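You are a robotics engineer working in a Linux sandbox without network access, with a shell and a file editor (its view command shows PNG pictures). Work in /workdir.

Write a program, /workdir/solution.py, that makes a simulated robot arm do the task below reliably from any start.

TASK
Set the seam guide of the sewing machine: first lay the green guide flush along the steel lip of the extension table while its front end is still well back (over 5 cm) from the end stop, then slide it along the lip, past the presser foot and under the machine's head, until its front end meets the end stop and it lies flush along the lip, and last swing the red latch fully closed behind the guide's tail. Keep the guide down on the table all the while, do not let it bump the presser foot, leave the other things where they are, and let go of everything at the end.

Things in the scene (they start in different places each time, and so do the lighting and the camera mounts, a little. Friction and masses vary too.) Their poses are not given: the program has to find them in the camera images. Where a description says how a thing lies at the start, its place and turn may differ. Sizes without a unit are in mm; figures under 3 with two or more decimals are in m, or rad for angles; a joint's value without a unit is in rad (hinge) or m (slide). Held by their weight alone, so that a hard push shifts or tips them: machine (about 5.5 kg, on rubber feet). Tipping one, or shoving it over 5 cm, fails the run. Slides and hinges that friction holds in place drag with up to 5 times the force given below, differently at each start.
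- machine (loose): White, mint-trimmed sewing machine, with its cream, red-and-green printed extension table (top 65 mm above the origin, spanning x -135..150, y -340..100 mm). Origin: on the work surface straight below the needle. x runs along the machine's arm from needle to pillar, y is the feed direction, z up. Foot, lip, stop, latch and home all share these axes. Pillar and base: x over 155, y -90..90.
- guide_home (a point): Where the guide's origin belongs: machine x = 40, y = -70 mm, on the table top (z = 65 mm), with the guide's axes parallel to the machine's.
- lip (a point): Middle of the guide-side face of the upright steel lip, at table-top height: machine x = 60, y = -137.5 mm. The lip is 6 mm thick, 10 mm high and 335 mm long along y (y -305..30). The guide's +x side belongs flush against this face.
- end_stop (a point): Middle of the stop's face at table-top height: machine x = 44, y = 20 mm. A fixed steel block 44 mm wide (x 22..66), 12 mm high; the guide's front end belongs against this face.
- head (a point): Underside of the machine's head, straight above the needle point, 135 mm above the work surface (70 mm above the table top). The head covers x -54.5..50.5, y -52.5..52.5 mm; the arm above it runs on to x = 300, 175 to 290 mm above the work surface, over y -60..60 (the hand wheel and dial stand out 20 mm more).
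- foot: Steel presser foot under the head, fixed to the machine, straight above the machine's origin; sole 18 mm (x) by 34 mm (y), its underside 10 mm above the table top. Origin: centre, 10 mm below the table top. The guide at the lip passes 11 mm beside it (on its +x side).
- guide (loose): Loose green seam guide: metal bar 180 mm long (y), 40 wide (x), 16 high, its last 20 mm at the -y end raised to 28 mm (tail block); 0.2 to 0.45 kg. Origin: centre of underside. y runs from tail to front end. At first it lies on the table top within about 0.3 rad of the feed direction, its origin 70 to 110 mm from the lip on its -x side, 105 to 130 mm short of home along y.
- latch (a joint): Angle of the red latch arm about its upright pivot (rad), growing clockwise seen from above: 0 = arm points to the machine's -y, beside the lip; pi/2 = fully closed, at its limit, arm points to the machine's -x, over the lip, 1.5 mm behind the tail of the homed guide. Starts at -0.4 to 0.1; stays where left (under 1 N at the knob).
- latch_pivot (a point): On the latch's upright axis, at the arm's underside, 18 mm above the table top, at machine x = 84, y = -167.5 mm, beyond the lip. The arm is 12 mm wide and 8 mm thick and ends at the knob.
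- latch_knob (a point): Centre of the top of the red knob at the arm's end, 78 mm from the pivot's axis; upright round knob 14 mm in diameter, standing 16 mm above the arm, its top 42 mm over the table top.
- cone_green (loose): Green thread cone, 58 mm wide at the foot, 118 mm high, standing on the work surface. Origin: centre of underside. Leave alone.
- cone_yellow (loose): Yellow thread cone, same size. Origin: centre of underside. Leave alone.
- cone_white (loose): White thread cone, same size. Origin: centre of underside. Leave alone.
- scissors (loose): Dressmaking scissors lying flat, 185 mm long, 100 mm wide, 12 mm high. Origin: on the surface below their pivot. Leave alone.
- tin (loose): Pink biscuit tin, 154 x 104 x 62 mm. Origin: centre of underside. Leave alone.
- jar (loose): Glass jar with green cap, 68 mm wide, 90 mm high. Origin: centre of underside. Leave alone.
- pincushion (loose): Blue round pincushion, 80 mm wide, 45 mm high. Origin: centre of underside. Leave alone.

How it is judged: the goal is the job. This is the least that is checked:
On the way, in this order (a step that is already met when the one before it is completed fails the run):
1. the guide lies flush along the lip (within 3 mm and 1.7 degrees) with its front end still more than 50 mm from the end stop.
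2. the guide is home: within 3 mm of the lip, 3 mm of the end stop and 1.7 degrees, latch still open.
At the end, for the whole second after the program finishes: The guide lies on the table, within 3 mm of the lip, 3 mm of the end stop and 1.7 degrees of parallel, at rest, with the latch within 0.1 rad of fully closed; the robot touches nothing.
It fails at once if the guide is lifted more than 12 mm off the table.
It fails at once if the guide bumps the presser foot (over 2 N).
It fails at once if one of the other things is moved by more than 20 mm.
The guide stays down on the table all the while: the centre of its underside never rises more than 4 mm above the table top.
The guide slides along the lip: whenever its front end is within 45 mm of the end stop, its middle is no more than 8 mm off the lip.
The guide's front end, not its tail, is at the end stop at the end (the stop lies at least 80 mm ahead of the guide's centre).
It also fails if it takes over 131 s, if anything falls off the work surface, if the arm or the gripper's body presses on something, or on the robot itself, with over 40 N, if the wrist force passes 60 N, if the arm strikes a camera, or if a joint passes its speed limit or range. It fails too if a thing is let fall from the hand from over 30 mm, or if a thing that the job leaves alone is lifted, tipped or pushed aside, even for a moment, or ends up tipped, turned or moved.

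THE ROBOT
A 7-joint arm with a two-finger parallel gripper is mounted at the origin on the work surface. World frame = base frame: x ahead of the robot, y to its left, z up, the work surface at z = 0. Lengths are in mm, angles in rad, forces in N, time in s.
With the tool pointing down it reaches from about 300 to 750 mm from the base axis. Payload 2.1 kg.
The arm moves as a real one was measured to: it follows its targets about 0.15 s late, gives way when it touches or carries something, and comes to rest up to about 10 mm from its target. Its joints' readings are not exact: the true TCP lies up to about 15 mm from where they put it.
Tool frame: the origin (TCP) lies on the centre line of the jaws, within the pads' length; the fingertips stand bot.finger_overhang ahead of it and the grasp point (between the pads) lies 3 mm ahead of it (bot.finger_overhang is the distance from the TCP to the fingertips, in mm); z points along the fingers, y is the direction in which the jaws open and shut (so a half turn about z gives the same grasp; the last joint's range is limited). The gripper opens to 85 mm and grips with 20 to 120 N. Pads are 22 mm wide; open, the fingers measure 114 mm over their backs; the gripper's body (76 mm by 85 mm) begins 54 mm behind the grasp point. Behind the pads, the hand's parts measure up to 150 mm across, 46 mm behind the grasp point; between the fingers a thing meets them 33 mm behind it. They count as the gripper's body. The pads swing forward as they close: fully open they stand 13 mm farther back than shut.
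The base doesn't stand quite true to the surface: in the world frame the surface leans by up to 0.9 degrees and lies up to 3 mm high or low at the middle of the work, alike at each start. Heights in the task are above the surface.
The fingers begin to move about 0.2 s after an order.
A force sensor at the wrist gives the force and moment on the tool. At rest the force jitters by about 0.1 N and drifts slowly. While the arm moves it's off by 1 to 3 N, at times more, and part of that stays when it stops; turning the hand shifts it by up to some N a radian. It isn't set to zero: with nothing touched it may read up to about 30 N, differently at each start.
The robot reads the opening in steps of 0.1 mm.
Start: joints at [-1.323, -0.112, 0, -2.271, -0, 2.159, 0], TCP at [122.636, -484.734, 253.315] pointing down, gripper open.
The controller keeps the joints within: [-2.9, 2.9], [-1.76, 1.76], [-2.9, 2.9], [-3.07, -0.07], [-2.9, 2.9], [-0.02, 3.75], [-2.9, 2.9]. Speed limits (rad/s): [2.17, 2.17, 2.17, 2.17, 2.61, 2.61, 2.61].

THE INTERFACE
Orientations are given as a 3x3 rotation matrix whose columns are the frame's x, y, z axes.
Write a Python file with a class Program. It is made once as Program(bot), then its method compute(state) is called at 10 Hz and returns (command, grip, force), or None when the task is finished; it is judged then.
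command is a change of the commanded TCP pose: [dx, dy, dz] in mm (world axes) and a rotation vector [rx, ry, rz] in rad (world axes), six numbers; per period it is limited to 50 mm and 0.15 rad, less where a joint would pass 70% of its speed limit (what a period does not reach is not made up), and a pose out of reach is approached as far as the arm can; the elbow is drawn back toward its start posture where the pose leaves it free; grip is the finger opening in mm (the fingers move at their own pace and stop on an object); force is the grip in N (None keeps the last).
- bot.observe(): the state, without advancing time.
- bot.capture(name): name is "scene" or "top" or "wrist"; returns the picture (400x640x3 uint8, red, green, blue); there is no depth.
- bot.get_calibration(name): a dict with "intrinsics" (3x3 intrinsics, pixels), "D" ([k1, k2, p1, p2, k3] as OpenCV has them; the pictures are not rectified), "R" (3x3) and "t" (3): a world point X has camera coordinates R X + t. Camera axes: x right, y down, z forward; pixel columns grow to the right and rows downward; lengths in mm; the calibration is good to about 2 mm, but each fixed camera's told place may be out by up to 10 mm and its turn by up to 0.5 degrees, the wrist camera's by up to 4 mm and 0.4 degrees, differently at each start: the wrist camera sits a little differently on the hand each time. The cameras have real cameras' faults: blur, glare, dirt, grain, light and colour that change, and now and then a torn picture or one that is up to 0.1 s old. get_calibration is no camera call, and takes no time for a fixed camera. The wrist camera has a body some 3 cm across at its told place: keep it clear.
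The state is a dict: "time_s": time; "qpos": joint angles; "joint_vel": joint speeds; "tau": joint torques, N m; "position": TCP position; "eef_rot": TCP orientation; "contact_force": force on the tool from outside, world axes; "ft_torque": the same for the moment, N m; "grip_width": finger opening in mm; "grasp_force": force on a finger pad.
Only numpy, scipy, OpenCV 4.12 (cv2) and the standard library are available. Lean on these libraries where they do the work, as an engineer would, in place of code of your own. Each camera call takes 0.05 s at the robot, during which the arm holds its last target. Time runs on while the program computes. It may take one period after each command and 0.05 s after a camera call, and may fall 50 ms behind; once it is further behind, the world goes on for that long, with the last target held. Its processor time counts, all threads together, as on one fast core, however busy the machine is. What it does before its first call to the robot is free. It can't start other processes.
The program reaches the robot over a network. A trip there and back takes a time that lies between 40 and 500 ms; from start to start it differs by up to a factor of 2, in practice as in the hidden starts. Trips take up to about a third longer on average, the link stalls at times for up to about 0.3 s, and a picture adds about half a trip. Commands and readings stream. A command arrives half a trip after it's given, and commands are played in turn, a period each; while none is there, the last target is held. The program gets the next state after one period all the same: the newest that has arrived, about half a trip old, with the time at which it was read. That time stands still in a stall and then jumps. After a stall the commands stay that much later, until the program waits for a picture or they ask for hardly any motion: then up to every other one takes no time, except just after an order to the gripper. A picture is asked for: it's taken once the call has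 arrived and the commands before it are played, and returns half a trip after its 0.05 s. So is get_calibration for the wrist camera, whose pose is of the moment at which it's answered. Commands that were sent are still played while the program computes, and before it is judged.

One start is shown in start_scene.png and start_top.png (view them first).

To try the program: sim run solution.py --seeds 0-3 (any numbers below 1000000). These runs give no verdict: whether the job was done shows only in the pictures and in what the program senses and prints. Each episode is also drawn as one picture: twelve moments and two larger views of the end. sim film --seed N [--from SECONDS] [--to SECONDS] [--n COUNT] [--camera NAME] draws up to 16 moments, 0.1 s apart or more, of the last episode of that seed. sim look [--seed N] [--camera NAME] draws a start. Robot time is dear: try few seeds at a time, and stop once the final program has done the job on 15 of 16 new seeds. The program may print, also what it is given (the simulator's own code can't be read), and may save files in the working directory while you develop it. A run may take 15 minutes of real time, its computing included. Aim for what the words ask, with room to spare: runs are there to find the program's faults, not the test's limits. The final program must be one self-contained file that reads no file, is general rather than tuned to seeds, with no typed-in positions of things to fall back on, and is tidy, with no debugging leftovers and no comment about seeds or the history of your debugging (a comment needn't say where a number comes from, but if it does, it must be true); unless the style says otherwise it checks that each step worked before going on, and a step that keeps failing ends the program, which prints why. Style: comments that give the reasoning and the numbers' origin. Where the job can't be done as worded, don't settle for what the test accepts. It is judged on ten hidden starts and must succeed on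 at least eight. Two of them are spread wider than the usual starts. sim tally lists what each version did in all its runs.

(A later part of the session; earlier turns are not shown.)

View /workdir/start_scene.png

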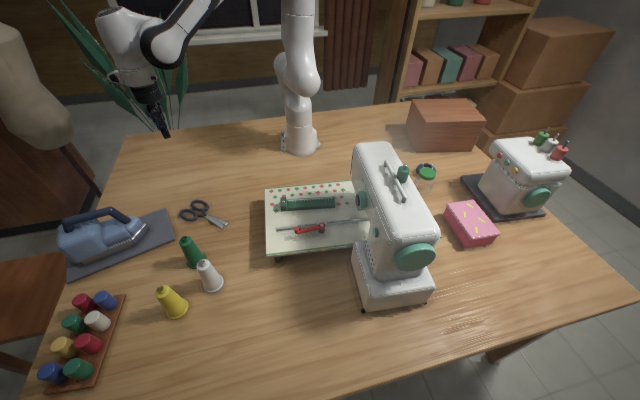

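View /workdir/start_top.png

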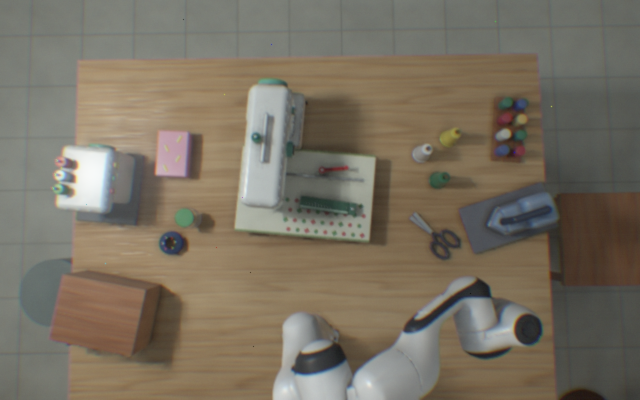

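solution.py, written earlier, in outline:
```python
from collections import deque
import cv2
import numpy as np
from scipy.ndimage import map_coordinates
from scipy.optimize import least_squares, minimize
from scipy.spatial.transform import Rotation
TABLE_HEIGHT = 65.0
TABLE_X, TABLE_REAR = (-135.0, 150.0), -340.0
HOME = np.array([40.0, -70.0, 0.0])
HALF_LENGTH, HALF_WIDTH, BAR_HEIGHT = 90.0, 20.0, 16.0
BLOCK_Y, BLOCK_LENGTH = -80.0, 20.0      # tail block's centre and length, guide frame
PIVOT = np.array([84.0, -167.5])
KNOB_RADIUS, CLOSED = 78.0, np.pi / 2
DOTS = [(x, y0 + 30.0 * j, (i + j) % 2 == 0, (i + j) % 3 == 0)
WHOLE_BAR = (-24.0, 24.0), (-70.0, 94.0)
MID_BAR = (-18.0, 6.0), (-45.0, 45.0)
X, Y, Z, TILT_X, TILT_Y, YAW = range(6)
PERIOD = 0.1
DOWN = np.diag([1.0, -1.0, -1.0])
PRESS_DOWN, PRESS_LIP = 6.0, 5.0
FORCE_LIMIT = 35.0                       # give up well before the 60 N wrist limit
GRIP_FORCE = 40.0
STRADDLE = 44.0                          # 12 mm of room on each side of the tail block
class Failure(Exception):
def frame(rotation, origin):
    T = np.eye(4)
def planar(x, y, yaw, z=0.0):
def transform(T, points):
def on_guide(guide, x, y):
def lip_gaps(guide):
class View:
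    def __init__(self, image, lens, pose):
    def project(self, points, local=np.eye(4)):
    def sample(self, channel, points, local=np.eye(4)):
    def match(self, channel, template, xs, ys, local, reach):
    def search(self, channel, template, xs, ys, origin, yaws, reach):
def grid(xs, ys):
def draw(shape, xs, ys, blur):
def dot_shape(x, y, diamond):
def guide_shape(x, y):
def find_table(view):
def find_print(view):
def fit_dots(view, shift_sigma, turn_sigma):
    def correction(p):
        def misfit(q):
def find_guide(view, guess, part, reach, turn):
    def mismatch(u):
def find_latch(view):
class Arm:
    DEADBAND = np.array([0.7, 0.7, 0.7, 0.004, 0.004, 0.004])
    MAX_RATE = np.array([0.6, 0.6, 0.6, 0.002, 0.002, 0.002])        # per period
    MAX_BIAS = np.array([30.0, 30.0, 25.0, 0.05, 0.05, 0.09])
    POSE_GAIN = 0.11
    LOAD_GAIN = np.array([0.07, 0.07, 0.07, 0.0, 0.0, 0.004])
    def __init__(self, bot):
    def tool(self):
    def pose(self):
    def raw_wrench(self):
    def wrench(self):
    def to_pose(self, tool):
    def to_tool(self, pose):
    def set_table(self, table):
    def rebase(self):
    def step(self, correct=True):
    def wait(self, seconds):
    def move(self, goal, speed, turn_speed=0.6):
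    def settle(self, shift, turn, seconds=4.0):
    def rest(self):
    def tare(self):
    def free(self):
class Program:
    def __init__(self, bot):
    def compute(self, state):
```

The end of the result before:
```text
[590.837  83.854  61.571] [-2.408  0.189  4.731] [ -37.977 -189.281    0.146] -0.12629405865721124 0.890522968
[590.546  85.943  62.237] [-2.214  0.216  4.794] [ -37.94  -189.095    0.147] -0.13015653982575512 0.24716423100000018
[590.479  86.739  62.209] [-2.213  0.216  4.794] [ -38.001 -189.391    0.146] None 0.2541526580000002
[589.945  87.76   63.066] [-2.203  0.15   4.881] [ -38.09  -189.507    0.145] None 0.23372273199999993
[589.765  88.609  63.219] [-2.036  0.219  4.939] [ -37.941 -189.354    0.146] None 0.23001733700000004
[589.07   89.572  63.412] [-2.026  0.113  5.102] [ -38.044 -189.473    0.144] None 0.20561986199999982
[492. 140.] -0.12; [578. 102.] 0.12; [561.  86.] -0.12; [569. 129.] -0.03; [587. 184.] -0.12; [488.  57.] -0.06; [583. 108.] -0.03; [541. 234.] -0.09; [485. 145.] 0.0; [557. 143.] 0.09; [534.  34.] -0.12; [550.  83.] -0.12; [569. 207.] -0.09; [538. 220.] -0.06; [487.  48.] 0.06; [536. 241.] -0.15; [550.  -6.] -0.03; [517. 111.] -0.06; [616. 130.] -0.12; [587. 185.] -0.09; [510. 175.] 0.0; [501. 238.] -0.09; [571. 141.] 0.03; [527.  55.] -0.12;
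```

```bash
cd /workdir; cat > dev/tail.py <<'E'

import pickle as _pk, os as _os, time as _time
_P=Program
class Program(_P):
    def __init__(s,bot):
        s.log=[];s.pics=[];_P.__init__(s,bot); np.set_printoptions(precision=3,suppress=True,linewidth=200)
    def wrist_view(s):
        v=_P.wrist_view(s);s.pics.append((v.image.astype(np.uint8),v.lens,v.pose.copy(),s.arm.state));return v
    def look(s,*a,**k):
        n=len(s.pics)
        yield from _P.look(s,*a,**k)
        print('%.1f look x%d guide'%(s.arm.state['time_s'],len(s.pics)-n),s.guide,'gaps',lip_gaps(s.guide).round(1),'latch %.2f'%s.latch,'inhand',(s.guide_in_hand()-s.guide).round(3),'herr %.1f'%s.height_error,'tab',s.arm.table[:3,3].round(1),np.degrees(Rotation.from_matrix(s.arm.table[:3,:3]).as_rotvec()).round(2))
        s.pics[-1]+=(s.arm.table.copy(),s.guide.copy())
    def compute(s,st):
        c=_P.compute(s,st);a=s.arm;g=s.script;names=[]
        while g is not None and hasattr(g,'gi_code'):
            if g.gi_code.co_name not in('run','retry','set_guide'):names.append(g.gi_code.co_name)
            g=g.gi_yieldfrom
        s.log.append(('/'.join(dict.fromkeys(names)),st['time_s'],a.ref.copy(),a.bias.copy(),a.pose,a.wrench,st['grip_width'],st['qpos']))
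        if c is None:
            f='/workdir/data/run_%03d.pkl'%len([f for f in _os.listdir('/workdir/data') if f.startswith('run_')])
            _pk.dump((s.log,s.pics),open(f,'wb'));print(f)
        return c
E
cat > dev/go.sh <<'E'
cd /workdir; cat solution.py dev/tail.py > dev/logged.py; sim run dev/logged.py --seeds $1
E
cat > dev/show.py <<'E'
import pickle,sys,numpy as np
log,pics=pickle.load(open('data/run_%03d.pkl'%int(sys.argv[1]),'rb'))
t0,t1,n=float(sys.argv[2]),float(sys.argv[3]),int(sys.argv[4])
S=np.r_[1,1,1,[57.3]*3];f=lambda v:' '.join('%6.1f'%x for x in v)
for k,(nm,t,ref,b,p,w,g,q) in enumerate(log):
    if k%n==0 and t0<=t<=t1: print('%-20s%5.1f P'%(nm[:20],t),f(p*S),'|e',' '.join('%4.1f'%x for x in (p-ref)*S),'|b',' '.join('%4.1f'%x for x in b*S),'|F',' '.join('%4.1f'%x for x in w[:3]),'%5.2f %4.1f'%(w[5],g))
E
bash dev/go.sh 1; python3 dev/show.py 0 0 200 5
```

```text
seed 1: ran (49.17 s, 1.57 s of it while the program computed)
  peaks (forces smoothed over 0.04 s; joint_speed as a share of its limit): {'wrist_N': 16.24, 'joint_speed': 0.19}
  printed:
    6.7 look x1 guide [ -37.966 -189.196    0.146] gaps [65.1 91.3] latch -0.12 inhand [36.347 81.943 -0.149] herr 0.0 tab [591.   84.9  63.6] [-1.99  0.03  4.65]
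    11.3 look x1 guide [ -37.794 -189.281    0.146] gaps [64.9 91.1] latch -0.12 inhand [-1.333 -1.598 -0.008] herr 0.0 tab [590.8  87.4  61.6] [-2.06  0.06  4.92]
    18.9 look x1 guide [ -34.083 -194.628    0.155] gaps [60.4 88.2] latch -0.12 inhand [-0.721  3.495 -0.006] herr -0.6 tab [590.5  88.7  61.4] [-2.07  0.15  4.97]
    24.7 look x1 guide [  39.818 -195.689   -0.001] gaps [0.2 0.1] latch -0.12 inhand [ 0.362  3.484 -0.013] herr -0.6 tab [590.3  89.   60.6] [-2.26  0.2   4.93]
    37.4 look x1 guide [  61.407 -224.816    0.002] gaps [-21.6 -21.2] latch -0.13 inhand [-36.726 116.001  -0.012] herr -0.6 tab [590.8  86.   62.7] [-2.25  0.14  4.71]
    Giving up at 45 s: cannot make out the table's print, the guide or the latch
    /workdir/data/run_000.pkl
seed 1 drawn, picture: /workdir/pics/film_3_1.png
1 run
survey/move           0.1 P -504.4 -561.2  166.3    0.0    0.0  -81.0 |e -1.5 -1.0  0.0  0.0  0.0 -0.2 |b  0.0  0.0 -0.0  0.0 -0.0 -0.0 |F -0.0  0.0  0.0 -0.00 85.4
survey/move           1.3 P -503.8 -561.1  166.3    0.0    0.0  -80.9 |e -46.9 -31.8  0.5  0.0  0.0 -7.4 |b  0.0  0.0 -0.0  0.0 -0.0 -0.0 |F -0.4  0.1  0.3 -0.01 85.1
survey/move           1.8 P -457.9 -536.4  162.3    0.6    0.6  -75.0 |e -94.1 -69.7 -2.3  0.5  0.6 -16.1 |b  0.0  0.0  1.0 -0.2 -0.1 -0.0 |F -0.8  0.4 -0.1 -0.02 85.0
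survey/move           2.3 P -366.0 -471.8  163.4    0.3    1.1  -61.1 |e -118.8 -83.7  0.3  0.3  1.1 -20.6 |b  0.0  0.0  1.4 -0.4 -0.7 -0.0 |F  1.2  0.5  0.9 -0.03 85.0
survey/move           2.8 P -259.0 -390.0  163.9   -0.4    0.8  -43.6 |e -128.4 -80.4  2.1 -0.4  0.8 -21.5 |b  0.0  0.0  1.4 -0.4 -1.2 -0.0 |F -0.1  0.6  0.8 -0.05 85.0
survey/move           3.3 P -148.0 -308.9  166.6   -0.7   -1.0  -25.8 |e -110.6 -61.9  6.1 -0.7 -1.0 -18.4 |b  0.0  0.0 -0.7  0.1 -1.1 -0.0 |F  0.3  1.0 -0.5 -0.08 85.0
survey/move           3.8 P  -50.5 -246.8  162.6    0.1   -2.4  -10.9 |e -59.1 -30.8  2.6  0.1 -2.4 -10.7 |b  0.0  0.0 -2.2  0.2 -0.5 -0.0 |F  1.0  1.3 -0.8 -0.06 85.0
survey/look/rest      4.3 P    6.0 -212.6  158.3    0.5   -2.2   -2.0 |e -4.0  2.4 -1.7  0.5 -2.2 -2.0 |b  0.0  0.0 -2.2  0.2 -0.4 -0.0 |F  1.0  1.2  0.1 -0.07 85.0
survey/look/rest      4.8 P    9.7 -214.1  157.4    0.2   -1.5   -1.0 |e -0.3  0.9 -2.6  0.2 -1.5 -1.0 |b  0.0  0.0 -2.2  0.2 -0.4 -0.0 |F  0.2  1.0  0.1 -0.08 85.0
survey/look/rest      5.3 P    9.9 -216.0  156.9   -0.4   -1.4   -0.8 |e -0.1 -1.0 -3.1 -0.4 -1.4 -0.8 |b  0.0  0.0 -2.2  0.2 -0.4 -0.0 |F  0.6  1.0  0.5 -0.08 85.0
survey/look/rest      5.8 P   10.0 -217.6  156.5   -0.8   -1.3   -0.7 |e -0.0 -2.6 -3.5 -0.8 -1.3 -0.7 |b  0.0  0.0 -2.2  0.2 -0.4 -0.0 |F -0.0  0.9  0.4 -0.08 85.0
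grasp/move            7.2 P   -1.8 -187.3  151.2    0.9   -1.3   -0.1 |e  1.2  3.9  4.9  0.0 -0.1 -0.4 |b -0.3  3.2  1.7  1.2  0.8  0.7 |F  0.1  0.9  0.3 -0.08 85.0
grasp/move            7.7 P   -2.7 -190.0  150.5    0.9   -1.2    0.1 |e 10.1 33.7 44.8  0.4 -0.5 -3.6 |b -0.3  3.2  1.7  1.2  0.8  0.7 |F  0.5  1.1  1.0 -0.08 70.5
grasp/move            8.2 P  -18.5 -217.9  113.3    1.2    1.4    2.9 |e  5.3 42.0 52.8  1.1  1.5 -4.6 |b -0.3  3.2  1.7  1.1  0.4  0.7 |F  0.5  1.5 -1.0 -0.08 44.0
grasp/settle          8.7 P  -29.4 -254.4   65.5    1.1    1.6    6.8 |e -3.1 14.0 15.5  1.1  1.6 -1.6 |b  0.2  3.2  1.7  0.7 -0.2  0.7 |F  0.7  0.4 -0.6 -0.07 44.0
grasp/settle          9.2 P  -29.9 -263.7   53.5    0.8    1.0    8.2 |e -3.6  4.6  3.5  0.8  1.0 -0.2 |b  2.6  2.8  1.5  0.3 -0.7  0.7 |F  0.4  0.7  0.5 -0.07 44.0
grasp/settle          9.7 P  -27.5 -264.4   53.1    0.6    0.4    8.2 |e -1.2  4.0  3.1  0.6  0.4 -0.1 |b  3.8  0.4 -0.3 -0.1 -1.1  0.7 |F  0.5  0.8  0.3 -0.09 44.0
grasp/settle         10.2 P  -26.7 -266.0   51.8    0.4   -0.1    8.2 |e -0.4  2.3  1.8  0.4 -0.1 -0.2 |b  3.9 -1.3 -1.6 -0.4 -1.1  0.7 |F  0.4  0.6  0.2 -0.09 44.0
grasp/look/rest      10.7 P  -26.8 -267.2   51.1    0.2   -0.2    8.1 |e -0.5  1.1  1.1  0.2 -0.2 -0.3 |b  3.9 -1.3 -1.6 -0.4 -1.1  0.7 |F  0.4  0.7 -0.1 -0.08 44.0
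grasp/move           11.8 P  -28.1 -270.1   52.5    0.2   -0.2    7.9 |e -0.1 -0.1  0.6  0.0 -0.0 -0.0 |b  4.4 -2.1 -2.7 -0.5 -1.0  0.9 |F -0.0 -0.0 -0.0 -0.01 44.0
grasp/move           12.3 P  -28.3 -270.2   52.3    0.1   -0.2    7.9 |e -1.8 -1.5 12.0  0.1 -0.1 -0.4 |b  4.4 -2.1 -2.7 -0.5 -1.0  0.9 |F  0.1 -0.4  0.2 -0.01 44.0
grasp/settle         12.8 P  -27.1 -268.0   40.6    0.2   -0.1    8.2 |e -1.0  0.4  2.6  0.2 -0.1 -0.2 |b  4.4 -2.1 -2.7 -0.5 -1.0  0.9 |F -0.0 -0.0 -0.1 -0.01 44.0
grasp                13.3 P  -26.5 -267.8   37.6    0.1   -0.1    8.3 |e -0.4  0.6  3.2  0.1 -0.1 -0.1 |b  4.4 -2.3 -2.7 -0.5 -1.0  0.9 |F -0.4  0.1  0.4 -0.01 44.0
grasp                13.8 P  -26.6 -268.2   35.2    0.1   -0.0    8.3 |e -0.5  0.2  6.8  0.1 -0.0 -0.0 |b  4.4 -2.3 -2.7 -0.5 -1.0  0.9 |F  0.1  0.1 -0.3  0.00 44.0
grasp                14.3 P  -26.3 -268.4   29.0    0.1    0.0    8.4 |e -0.2  0.0  6.6  0.1  0.0 -0.0 |b  4.4 -2.3 -2.7 -0.5 -1.0  0.9 |F -0.6 -0.1  0.2  0.01 44.0
grasp                14.8 P  -26.3 -268.4   23.0    0.1    0.0    8.4 |e -0.2 -0.0  6.6  0.1  0.0 -0.0 |b  4.4 -2.3 -2.7 -0.5 -1.0  0.9 |F -0.2  0.3  0.1  0.00 44.0
grasp                15.3 P  -26.3 -268.5   17.1    0.1    0.0    8.4 |e -0.2 -0.0  6.7  0.1  0.0 -0.0 |b  4.4 -2.3 -2.7 -0.5 -1.0  0.9 |F -0.4 -0.1 -0.4 -0.00 44.0
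grasp                15.8 P  -26.2 -268.5   13.2    0.1    0.0    8.4 |e -0.0 -0.1  8.8  0.1  0.0  0.0 |b  4.4 -2.3 -2.7 -0.5 -1.0  0.9 |F -1.3  0.4  2.9  0.02 44.0
grasp/wait           16.3 P  -26.2 -268.5   13.1    0.0   -0.0    8.5 |e -0.1 -0.0  8.7  0.0 -0.0  0.1 |b  4.4 -2.3 -1.8 -0.5 -1.0  0.9 |F -2.4  0.7  8.5  0.04 44.0
grasp/wait           16.8 P  -26.2 -268.5   13.1    0.0   -0.0    8.5 |e -0.1 -0.0  8.7  0.0 -0.0  0.1 |b  4.4 -2.3 -0.2 -0.5 -1.0  0.9 |F -2.6  0.7  8.5  0.04 44.0
grasp/wait           17.3 P  -22.9 -269.0   15.4   -0.2   -0.5    8.6 |e  3.2 -0.6 11.0 -0.2 -0.5  0.2 |b  4.4 -2.3  2.3 -0.5 -1.0  0.9 |F -0.8  1.3 10.6 -0.03 18.8
grasp/wait           17.8 P  -22.9 -269.0   15.4   -0.2   -0.5    8.6 |e  3.2 -0.6 11.0 -0.2 -0.5  0.2 |b  4.4 -2.3  4.6 -0.5 -1.0  0.9 |F -0.9  1.4 10.2 -0.04 18.8
grasp/look/rest      18.3 P  -22.8 -269.0   15.4   -0.2   -0.5    8.6 |e  3.3 -0.6 11.0 -0.2 -0.5  0.2 |b  4.4 -2.3  4.6 -0.5 -1.0  0.9 |F -1.3  1.4  9.2 -0.03 18.8
lay_flush/move       19.4 P  -22.9 -270.3   15.5   -0.2   -0.6    8.5 |e -6.5  0.1 -0.0 -0.0  0.0  0.9 |b  1.1 -1.8 -5.3 -0.3 -0.5  0.7 |F -1.4  1.3  9.2 -0.03 18.8
lay_flush/move       19.9 P  -22.4 -270.2   15.7   -0.3   -0.6    8.6 |e -21.4  0.3  0.3 -0.0 -0.0  3.2 |b  1.1 -1.8 -5.4 -0.3 -0.5  0.7 |F -1.8 -0.1  2.9  0.06 18.8
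lay_flush/move       20.4 P   -7.4 -271.0   15.9   -0.6   -1.4    7.6 |e -24.8 -0.3  0.4 -0.4 -0.8  4.8 |b  1.2 -1.8 -6.4 -0.2 -0.3  0.3 |F -1.0  0.4  3.3  0.14 18.8
lay_flush/move       20.9 P   12.0 -271.7   16.0   -0.7   -1.6    4.7 |e -20.9 -0.8  0.5 -0.4 -1.0  4.2 |b  1.2 -1.7 -6.9  0.0  0.3  0.0 |F -1.8 -0.3  4.8  0.15 18.8
lay_flush/move       21.4 P   28.2 -272.6   15.9   -0.5   -1.1    2.1 |e -11.1 -1.6  0.4 -0.3 -0.5  2.5 |b  1.2 -1.0 -7.2  0.2  0.7 -0.2 |F -1.8 -0.2  5.4  0.13 18.8
lay_flush/settle     21.9 P   36.7 -273.0   15.8   -0.5   -0.7    0.8 |e -2.6 -2.0  0.3 -0.2 -0.1  1.1 |b  1.2  0.0 -7.3  0.4  0.8 -0.5 |F -1.9  0.0  5.7  0.11 18.8
lay_flush/settle     22.4 P   37.5 -273.0   15.8   -0.4   -0.6    0.4 |e -1.9 -1.9  0.3 -0.2 -0.0  0.8 |b  2.2  1.1 -7.4  0.4  0.8 -1.0 |F -1.6 -0.6  5.6  0.12 18.8
lay_flush/settle     22.9 P   38.2 -272.5   15.8   -0.4   -0.7   -0.1 |e -1.1 -1.4  0.3 -0.2 -0.1  0.3 |b  3.0  2.0 -7.5  0.4  0.8 -1.2 |F -1.2 -0.5  6.0  0.12 18.8
lay_flush/move       23.4 P   38.6 -271.9   15.8   -0.4   -0.6   -0.4 |e -3.7 -0.9  0.3 -0.2 -0.0  0.5 |b  3.1  2.6 -7.4  0.4  0.8 -1.2 |F -2.0 -0.8  6.2  0.10 18.8
lay_flush/look/rest  23.9 P   38.7 -271.8   15.8   -0.4   -0.4   -0.7 |e -4.6 -0.8  0.3 -0.1  0.2  0.5 |b  3.1  2.7 -7.4  0.4  0.8 -1.2 |F -4.0 -1.6  6.1  0.30 18.8
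slide_home           25.0 P   39.1 -272.2   15.8   -0.1   -0.2   -0.8 |e  0.0 -6.6  0.0 -0.0 -0.0 -0.0 |b  7.8  3.5 -7.7  0.4  0.3 -1.6 |F -4.9 -1.6  6.2  0.38 18.8
slide_home           25.5 P   39.1 -269.4   15.8   -0.0   -0.0   -0.8 |e  0.1 -14.8 -0.0  0.1  0.2 -0.0 |b  7.4  3.5 -7.1  0.4  0.3 -1.6 |F -7.8 -4.0 10.0  0.44 18.8
slide_home           26.0 P   39.2 -260.8   16.1    0.1    0.5   -0.9 |e  0.2 -17.2  0.3  0.2  0.7 -0.1 |b  5.8  3.5 -5.1  0.4  0.0 -1.5 |F -10.1 -5.0 11.8  0.49 18.8
slide_home           26.5 P   39.1 -248.9   16.5    0.2    0.8   -0.8 |e  0.0 -16.3  0.7  0.3  1.1 -0.0 |b  4.4  3.5 -3.5  0.3 -0.5 -1.4 |F -7.7 -3.8  9.0  0.43 18.8
slide_home           27.0 P   38.9 -236.0   16.8    0.2    0.9   -0.8 |e -0.2 -14.4  1.0  0.3  1.2  0.0 |b  4.2  3.5 -2.9  0.1 -1.1 -1.5 |F -5.1 -2.8  7.4  0.38 18.8
slide_home           27.5 P   38.8 -224.6   17.0    0.1    0.4   -0.8 |e -0.3 -14.0  1.2  0.2  0.6 -0.0 |b  4.2  3.5 -2.5 -0.0 -1.5 -1.5 |F -4.8 -3.2  7.0  0.39 18.8
slide_home           28.0 P   38.7 -213.4   17.1    0.0   -0.1   -0.8 |e -0.4 -13.8  1.4  0.1  0.1 -0.0 |b  4.4  3.5 -2.1 -0.0 -1.6 -1.5 |F -4.5 -2.8  6.9  0.40 18.8
slide_home           28.5 P   38.6 -202.5   17.4    0.0   -0.2   -0.8 |e -0.4 -13.9  1.6  0.1 -0.0 -0.0 |b  4.6  3.5 -1.7 -0.0 -1.6 -1.5 |F -4.3 -3.2  7.3  0.40 18.8
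slide_home           29.0 P   38.6 -191.3   17.7    0.0   -0.2   -0.8 |e -0.5 -13.7  1.9  0.2  0.0 -0.0 |b  4.8  3.5 -1.4 -0.0 -1.6 -1.5 |F -4.6 -2.8  6.9  0.42 18.8
slide_home           29.5 P   38.5 -180.2   17.9    0.1   -0.2   -0.8 |e -0.5 -13.6  2.2  0.2  0.1 -0.0 |b  4.8  3.5 -1.0 -0.0 -1.6 -1.5 |F -4.9 -2.7  7.2  0.42 18.8
slide_home           30.0 P   38.5 -169.3   18.2    0.1   -0.1   -0.8 |e -0.6 -12.2  2.4  0.2  0.1 -0.0 |b  4.9  3.5 -0.7 -0.0 -1.6 -1.4 |F -4.8 -2.9  6.7  0.43 18.8
slide_home           30.5 P   38.4 -159.4   18.5    0.1   -0.1   -0.8 |e -0.7 -6.8  2.7  0.2  0.1 -0.0 |b  4.9  3.5 -0.4 -0.0 -1.6 -1.4 |F -4.5 -2.4  6.8  0.43 18.8
slide_home           31.0 P   38.4 -154.7   18.6    0.1   -0.1   -0.8 |e -0.7 -5.6  2.8  0.2  0.1 -0.0 |b  5.0  3.5 -0.2 -0.0 -1.6 -1.4 |F -4.6 -3.2  6.6  0.42 18.8
slide_home           31.5 P   38.4 -151.1   18.7    0.1   -0.1   -0.8 |e -0.7 -5.5  2.9  0.2  0.1 -0.0 |b  5.0  3.5  0.0 -0.0 -1.6 -1.4 |F -5.0 -3.0  6.7  0.40 18.8
slide_home           32.0 P   38.4 -147.5   18.8    0.1   -0.1   -0.8 |e -0.7 -5.4  3.0  0.2  0.2 -0.0 |b  4.9  3.5  0.2 -0.0 -1.6 -1.4 |F -5.1 -2.5  6.5  0.40 18.8
slide_home           32.5 P   38.4 -145.7   18.8    0.1   -0.1   -0.8 |e -0.7 -7.1  3.0  0.2  0.1 -0.0 |b  4.9  3.5  0.3 -0.0 -1.6 -1.3 |F -5.2 -4.8  6.3  0.42 18.8
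let_go/wait          33.0 P   38.4 -145.5   18.8    0.0   -0.2   -0.8 |e -0.7 -7.6  3.0  0.1  0.1 -0.0 |b  4.9  3.5  0.3 -0.0 -1.6 -1.3 |F -5.1 -7.5  6.4  0.43 18.8
let_go/wait          33.5 P   40.5 -134.1   16.9   -0.0   -0.7   -1.3 |e  1.4  3.8  1.1  0.1 -0.4 -0.5 |b  4.9  3.5  0.3 -0.0 -1.6 -1.3 |F -1.1  0.2  0.6 -0.00 44.0
let_go/free/move     34.0 P   40.5 -134.1   16.9   -0.0   -0.7   -1.3 |e -0.0 -0.0 -0.0  0.0  0.0 -0.0 |b  0.0  0.0  0.0  0.0  0.0  0.0 |F -1.2  0.2  0.8  0.01 44.0
let_go/move          34.5 P   40.5 -134.1   16.9   -0.0   -0.7   -1.3 |e -0.0 -0.0 -20.0  0.0  0.0 -0.0 |b  0.0  0.0  0.0  0.0  0.0  0.0 |F -1.1 -0.1  0.8  0.02 44.0
let_go/move          35.0 P   45.5 -135.3   29.6   -0.2   -1.6   -1.4 |e  5.0 -1.2 -36.4 -0.1 -0.9 -0.1 |b -1.1  0.2  0.0  0.0  0.2  0.0 |F -0.3 -0.3  0.3  0.01 44.0
inspect/move         35.5 P   44.0 -136.1   60.8   -0.2   -1.5   -1.4 |e  9.6 20.0 -28.9 -0.2 -1.1 -0.6 |b -3.5  0.6  0.0  0.0  0.7  0.0 |F -0.1  0.3  0.9  0.01 44.0
inspect/look/rest    36.0 P   38.4 -150.7   80.1   -0.5   -0.7   -1.7 |e 13.4 39.3 -39.9 -0.5 -0.7 -1.7 |b -4.2  0.6  0.0  0.0  0.9  0.0 |F -0.5  0.8  0.3  0.01 72.6
inspect/look/rest    36.5 P   23.8 -192.2  118.5   -0.7    0.1   -0.9 |e -1.2 -2.2 -1.5 -0.7  0.1 -0.9 |b -4.2  0.6  0.0  0.0  0.9  0.0 |F -0.2  0.1 -0.7  0.00 85.0
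grasp/move           37.6 P   23.9 -188.8  116.4   -0.7    0.2   -0.6 |e -1.6  5.0  2.8 -0.0  0.0 -0.0 |b -2.5  2.7  1.7  0.7  0.7  0.8 |F -0.1 -0.3 -0.2  0.00 85.0
grasp/move           38.1 P   23.6 -189.9  116.3   -0.7    0.3   -0.5 |e -15.6 46.1 26.9 -0.3  0.1 -0.2 |b -2.5  2.7  1.7  0.7  0.7  0.8 |F -0.5  0.5  0.5  0.01 70.5
grasp/move           38.6 P   25.9 -230.1   95.2   -0.7    1.2   -0.3 |e -29.8 56.6 34.8 -0.6  1.2 -0.3 |b -0.7  2.7  1.7  0.7  0.4  0.8 |F  0.2  0.7  0.0  0.00 44.0
grasp/settle         39.1 P   42.9 -281.2   65.6   -0.4    1.3    0.1 |e -18.7 23.6 15.6 -0.4  1.3 -0.1 |b  1.2  2.7  1.7  0.7 -0.2  0.8 |F -0.8 -0.1 -0.1  0.00 44.0
grasp/settle         39.6 P   55.1 -303.0   52.7   -0.4    0.7    0.3 |e -6.4  1.8  2.7 -0.4  0.7  0.2 |b  3.3  2.7  1.7  0.8 -0.6  0.8 |F  0.2  0.3  0.0 -0.01 44.0
grasp/settle         40.1 P   56.1 -302.9   53.6   -0.4    0.6    0.3 |e -5.4  1.9  3.6 -0.4  0.6  0.2 |b  5.7  2.1  0.2  1.0 -0.9  0.8 |F -0.5  0.3  0.0 -0.00 44.0
grasp/settle         40.6 P   57.2 -302.9   52.9   -0.2    0.5    0.3 |e -4.4  1.9  2.9 -0.2  0.5  0.2 |b  8.4  0.9 -1.6  1.1 -1.2  0.8 |F -0.4  0.2  0.2 -0.00 44.0
grasp/look/rest      41.1 P   59.6 -304.0   50.9   -0.0    0.3    0.3 |e -2.0  0.9  0.9 -0.0  0.3  0.2 |b  9.9  0.3 -2.5  1.1 -1.4  0.8 |F -0.2 -0.0  0.3 -0.00 44.0
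grasp/look/rest      41.6 P   61.6 -304.7   49.8    0.0    0.1    0.3 |e  0.0  0.1 -0.2  0.0  0.1  0.2 |b  9.9  0.3 -2.5  1.1 -1.4  0.8 |F -0.7  0.2  0.2 -0.00 44.0
grasp/look/rest      42.8 P   61.9 -304.5   49.8    0.1    0.0    0.3 |e  0.4  0.4 -0.2  0.1  0.0  0.2 |b  9.9  0.3 -2.5  1.1 -1.4  0.8 |F -0.7  0.2  0.2  0.01 44.0
grasp/look/rest      43.9 P   62.0 -304.3   49.8    0.2   -0.0    0.3 |e  0.4  0.5 -0.2  0.2 -0.0  0.2 |b  9.9  0.3 -2.5  1.1 -1.4  0.8 |F -0.5  0.2  0.1 -0.00 44.0
grasp/look/rest      45.0 P   62.0 -304.2   49.8    0.2   -0.0    0.3 |e  0.5  0.6 -0.2  0.2 -0.0  0.2 |b  9.9  0.3 -2.5  1.1 -1.4  0.8 |F -0.6  0.1  0.0  0.00 44.0
let_go/wait          46.0 P   62.1 -304.1   49.7    0.2   -0.0    0.3 |e  0.5  0.7 -0.3  0.2 -0.0  0.2 |b  9.9  0.3 -2.5  1.1 -1.4  0.8 |F -0.6  0.1  0.0  0.01 44.0
let_go/wait          46.5 P   62.1 -304.1   49.7    0.2   -0.0    0.3 |e  0.5  0.7 -0.3  0.2 -0.0  0.2 |b  9.9  0.3 -2.5  1.1 -1.4  0.8 |F -0.6  0.1  0.2 -0.00 44.0
let_go/free/move     47.0 P   62.1 -304.0   49.7    0.3   -0.0    0.3 |e  0.0  0.0 -0.0  0.0 -0.0 -0.0 |b  0.0  0.0  0.0  0.0  0.0  0.0 |F -0.6 -0.2  0.2 -0.00 44.0
let_go/move          47.5 P   62.1 -304.0   49.8    0.3   -0.0    0.3 |e  0.0  0.0 -20.2  0.0 -0.0 -0.0 |b  0.0  0.0  0.0  0.0  0.0  0.0 |F -0.6 -0.1  0.2 -0.00 44.0
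```

```bash
cd /workdir; cat > dev/pics.py <<'E'
import pickle,sys,numpy as np,cv2
sys.path.insert(0,'.');from solution import *
log,pics=pickle.load(open('data/run_%03d.pkl'%int(sys.argv[1]),'rb'))
ims=[p[0][...,::-1].copy() for p in pics][:9]
while len(ims)%3: ims.append(ims[0]*0)
cv2.imwrite('z.png',np.vstack([np.hstack(ims[i:i+3]) for i in range(0,len(ims),3)]))
E
python3 dev/pics.py 0
cat > dev/t5.py <<'E'
import pickle,sys,glob,numpy as np,cv2
sys.path.insert(0,'.');from solution import *
for f in sorted(glob.glob('data/run_*.pkl'))[int(sys.argv[1]):]:
  log,pics=pickle.load(open(f,'rb'));print(f[-7:-4],end=' ')
  for p in pics:
    if len(p)<6: print('FAIL',end=' | ');continue
    im,lens,pose,st,tab,g=p
    t2c=frame(lens['R'],lens['t'])@frame(log0R,log0p) if 0 else None
    v=View(im,lens,pose)
    s=find_print(v) if p is pics[0] else np.eye(4);v.pose=v.pose@s
    s=fit_dots(v,*((15,.04) if p is pics[0] else (5,.008)));v.pose=v.pose@s
    xs,ys=(np.arange(*r,.5) for r in MID_BAR);T=draw(guide_shape,xs,ys,.5).ravel();P=grid(xs,ys).reshape(-1,3)
    sc=[np.corrcoef(v.sample(v.image[...,0],P,planar(*on_guide(g,0,d),g[2],16)),T)[0,1] for d in(0,10,-10,5)]
    print(' '.join('%.2f'%x for x in sc),end=' | ')
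  print()
E
python3 dev/t5.py 0
```

View /workdir/z.png

```text
000 0.99 0.96 0.97 0.78 | 0.99 0.97 0.97 0.77 | 0.99 0.96 0.97 0.76 | 0.99 0.96 0.97 0.76 | 0.61 0.54 0.61 0.59 | FAIL | FAIL | FAIL | FAIL |
```

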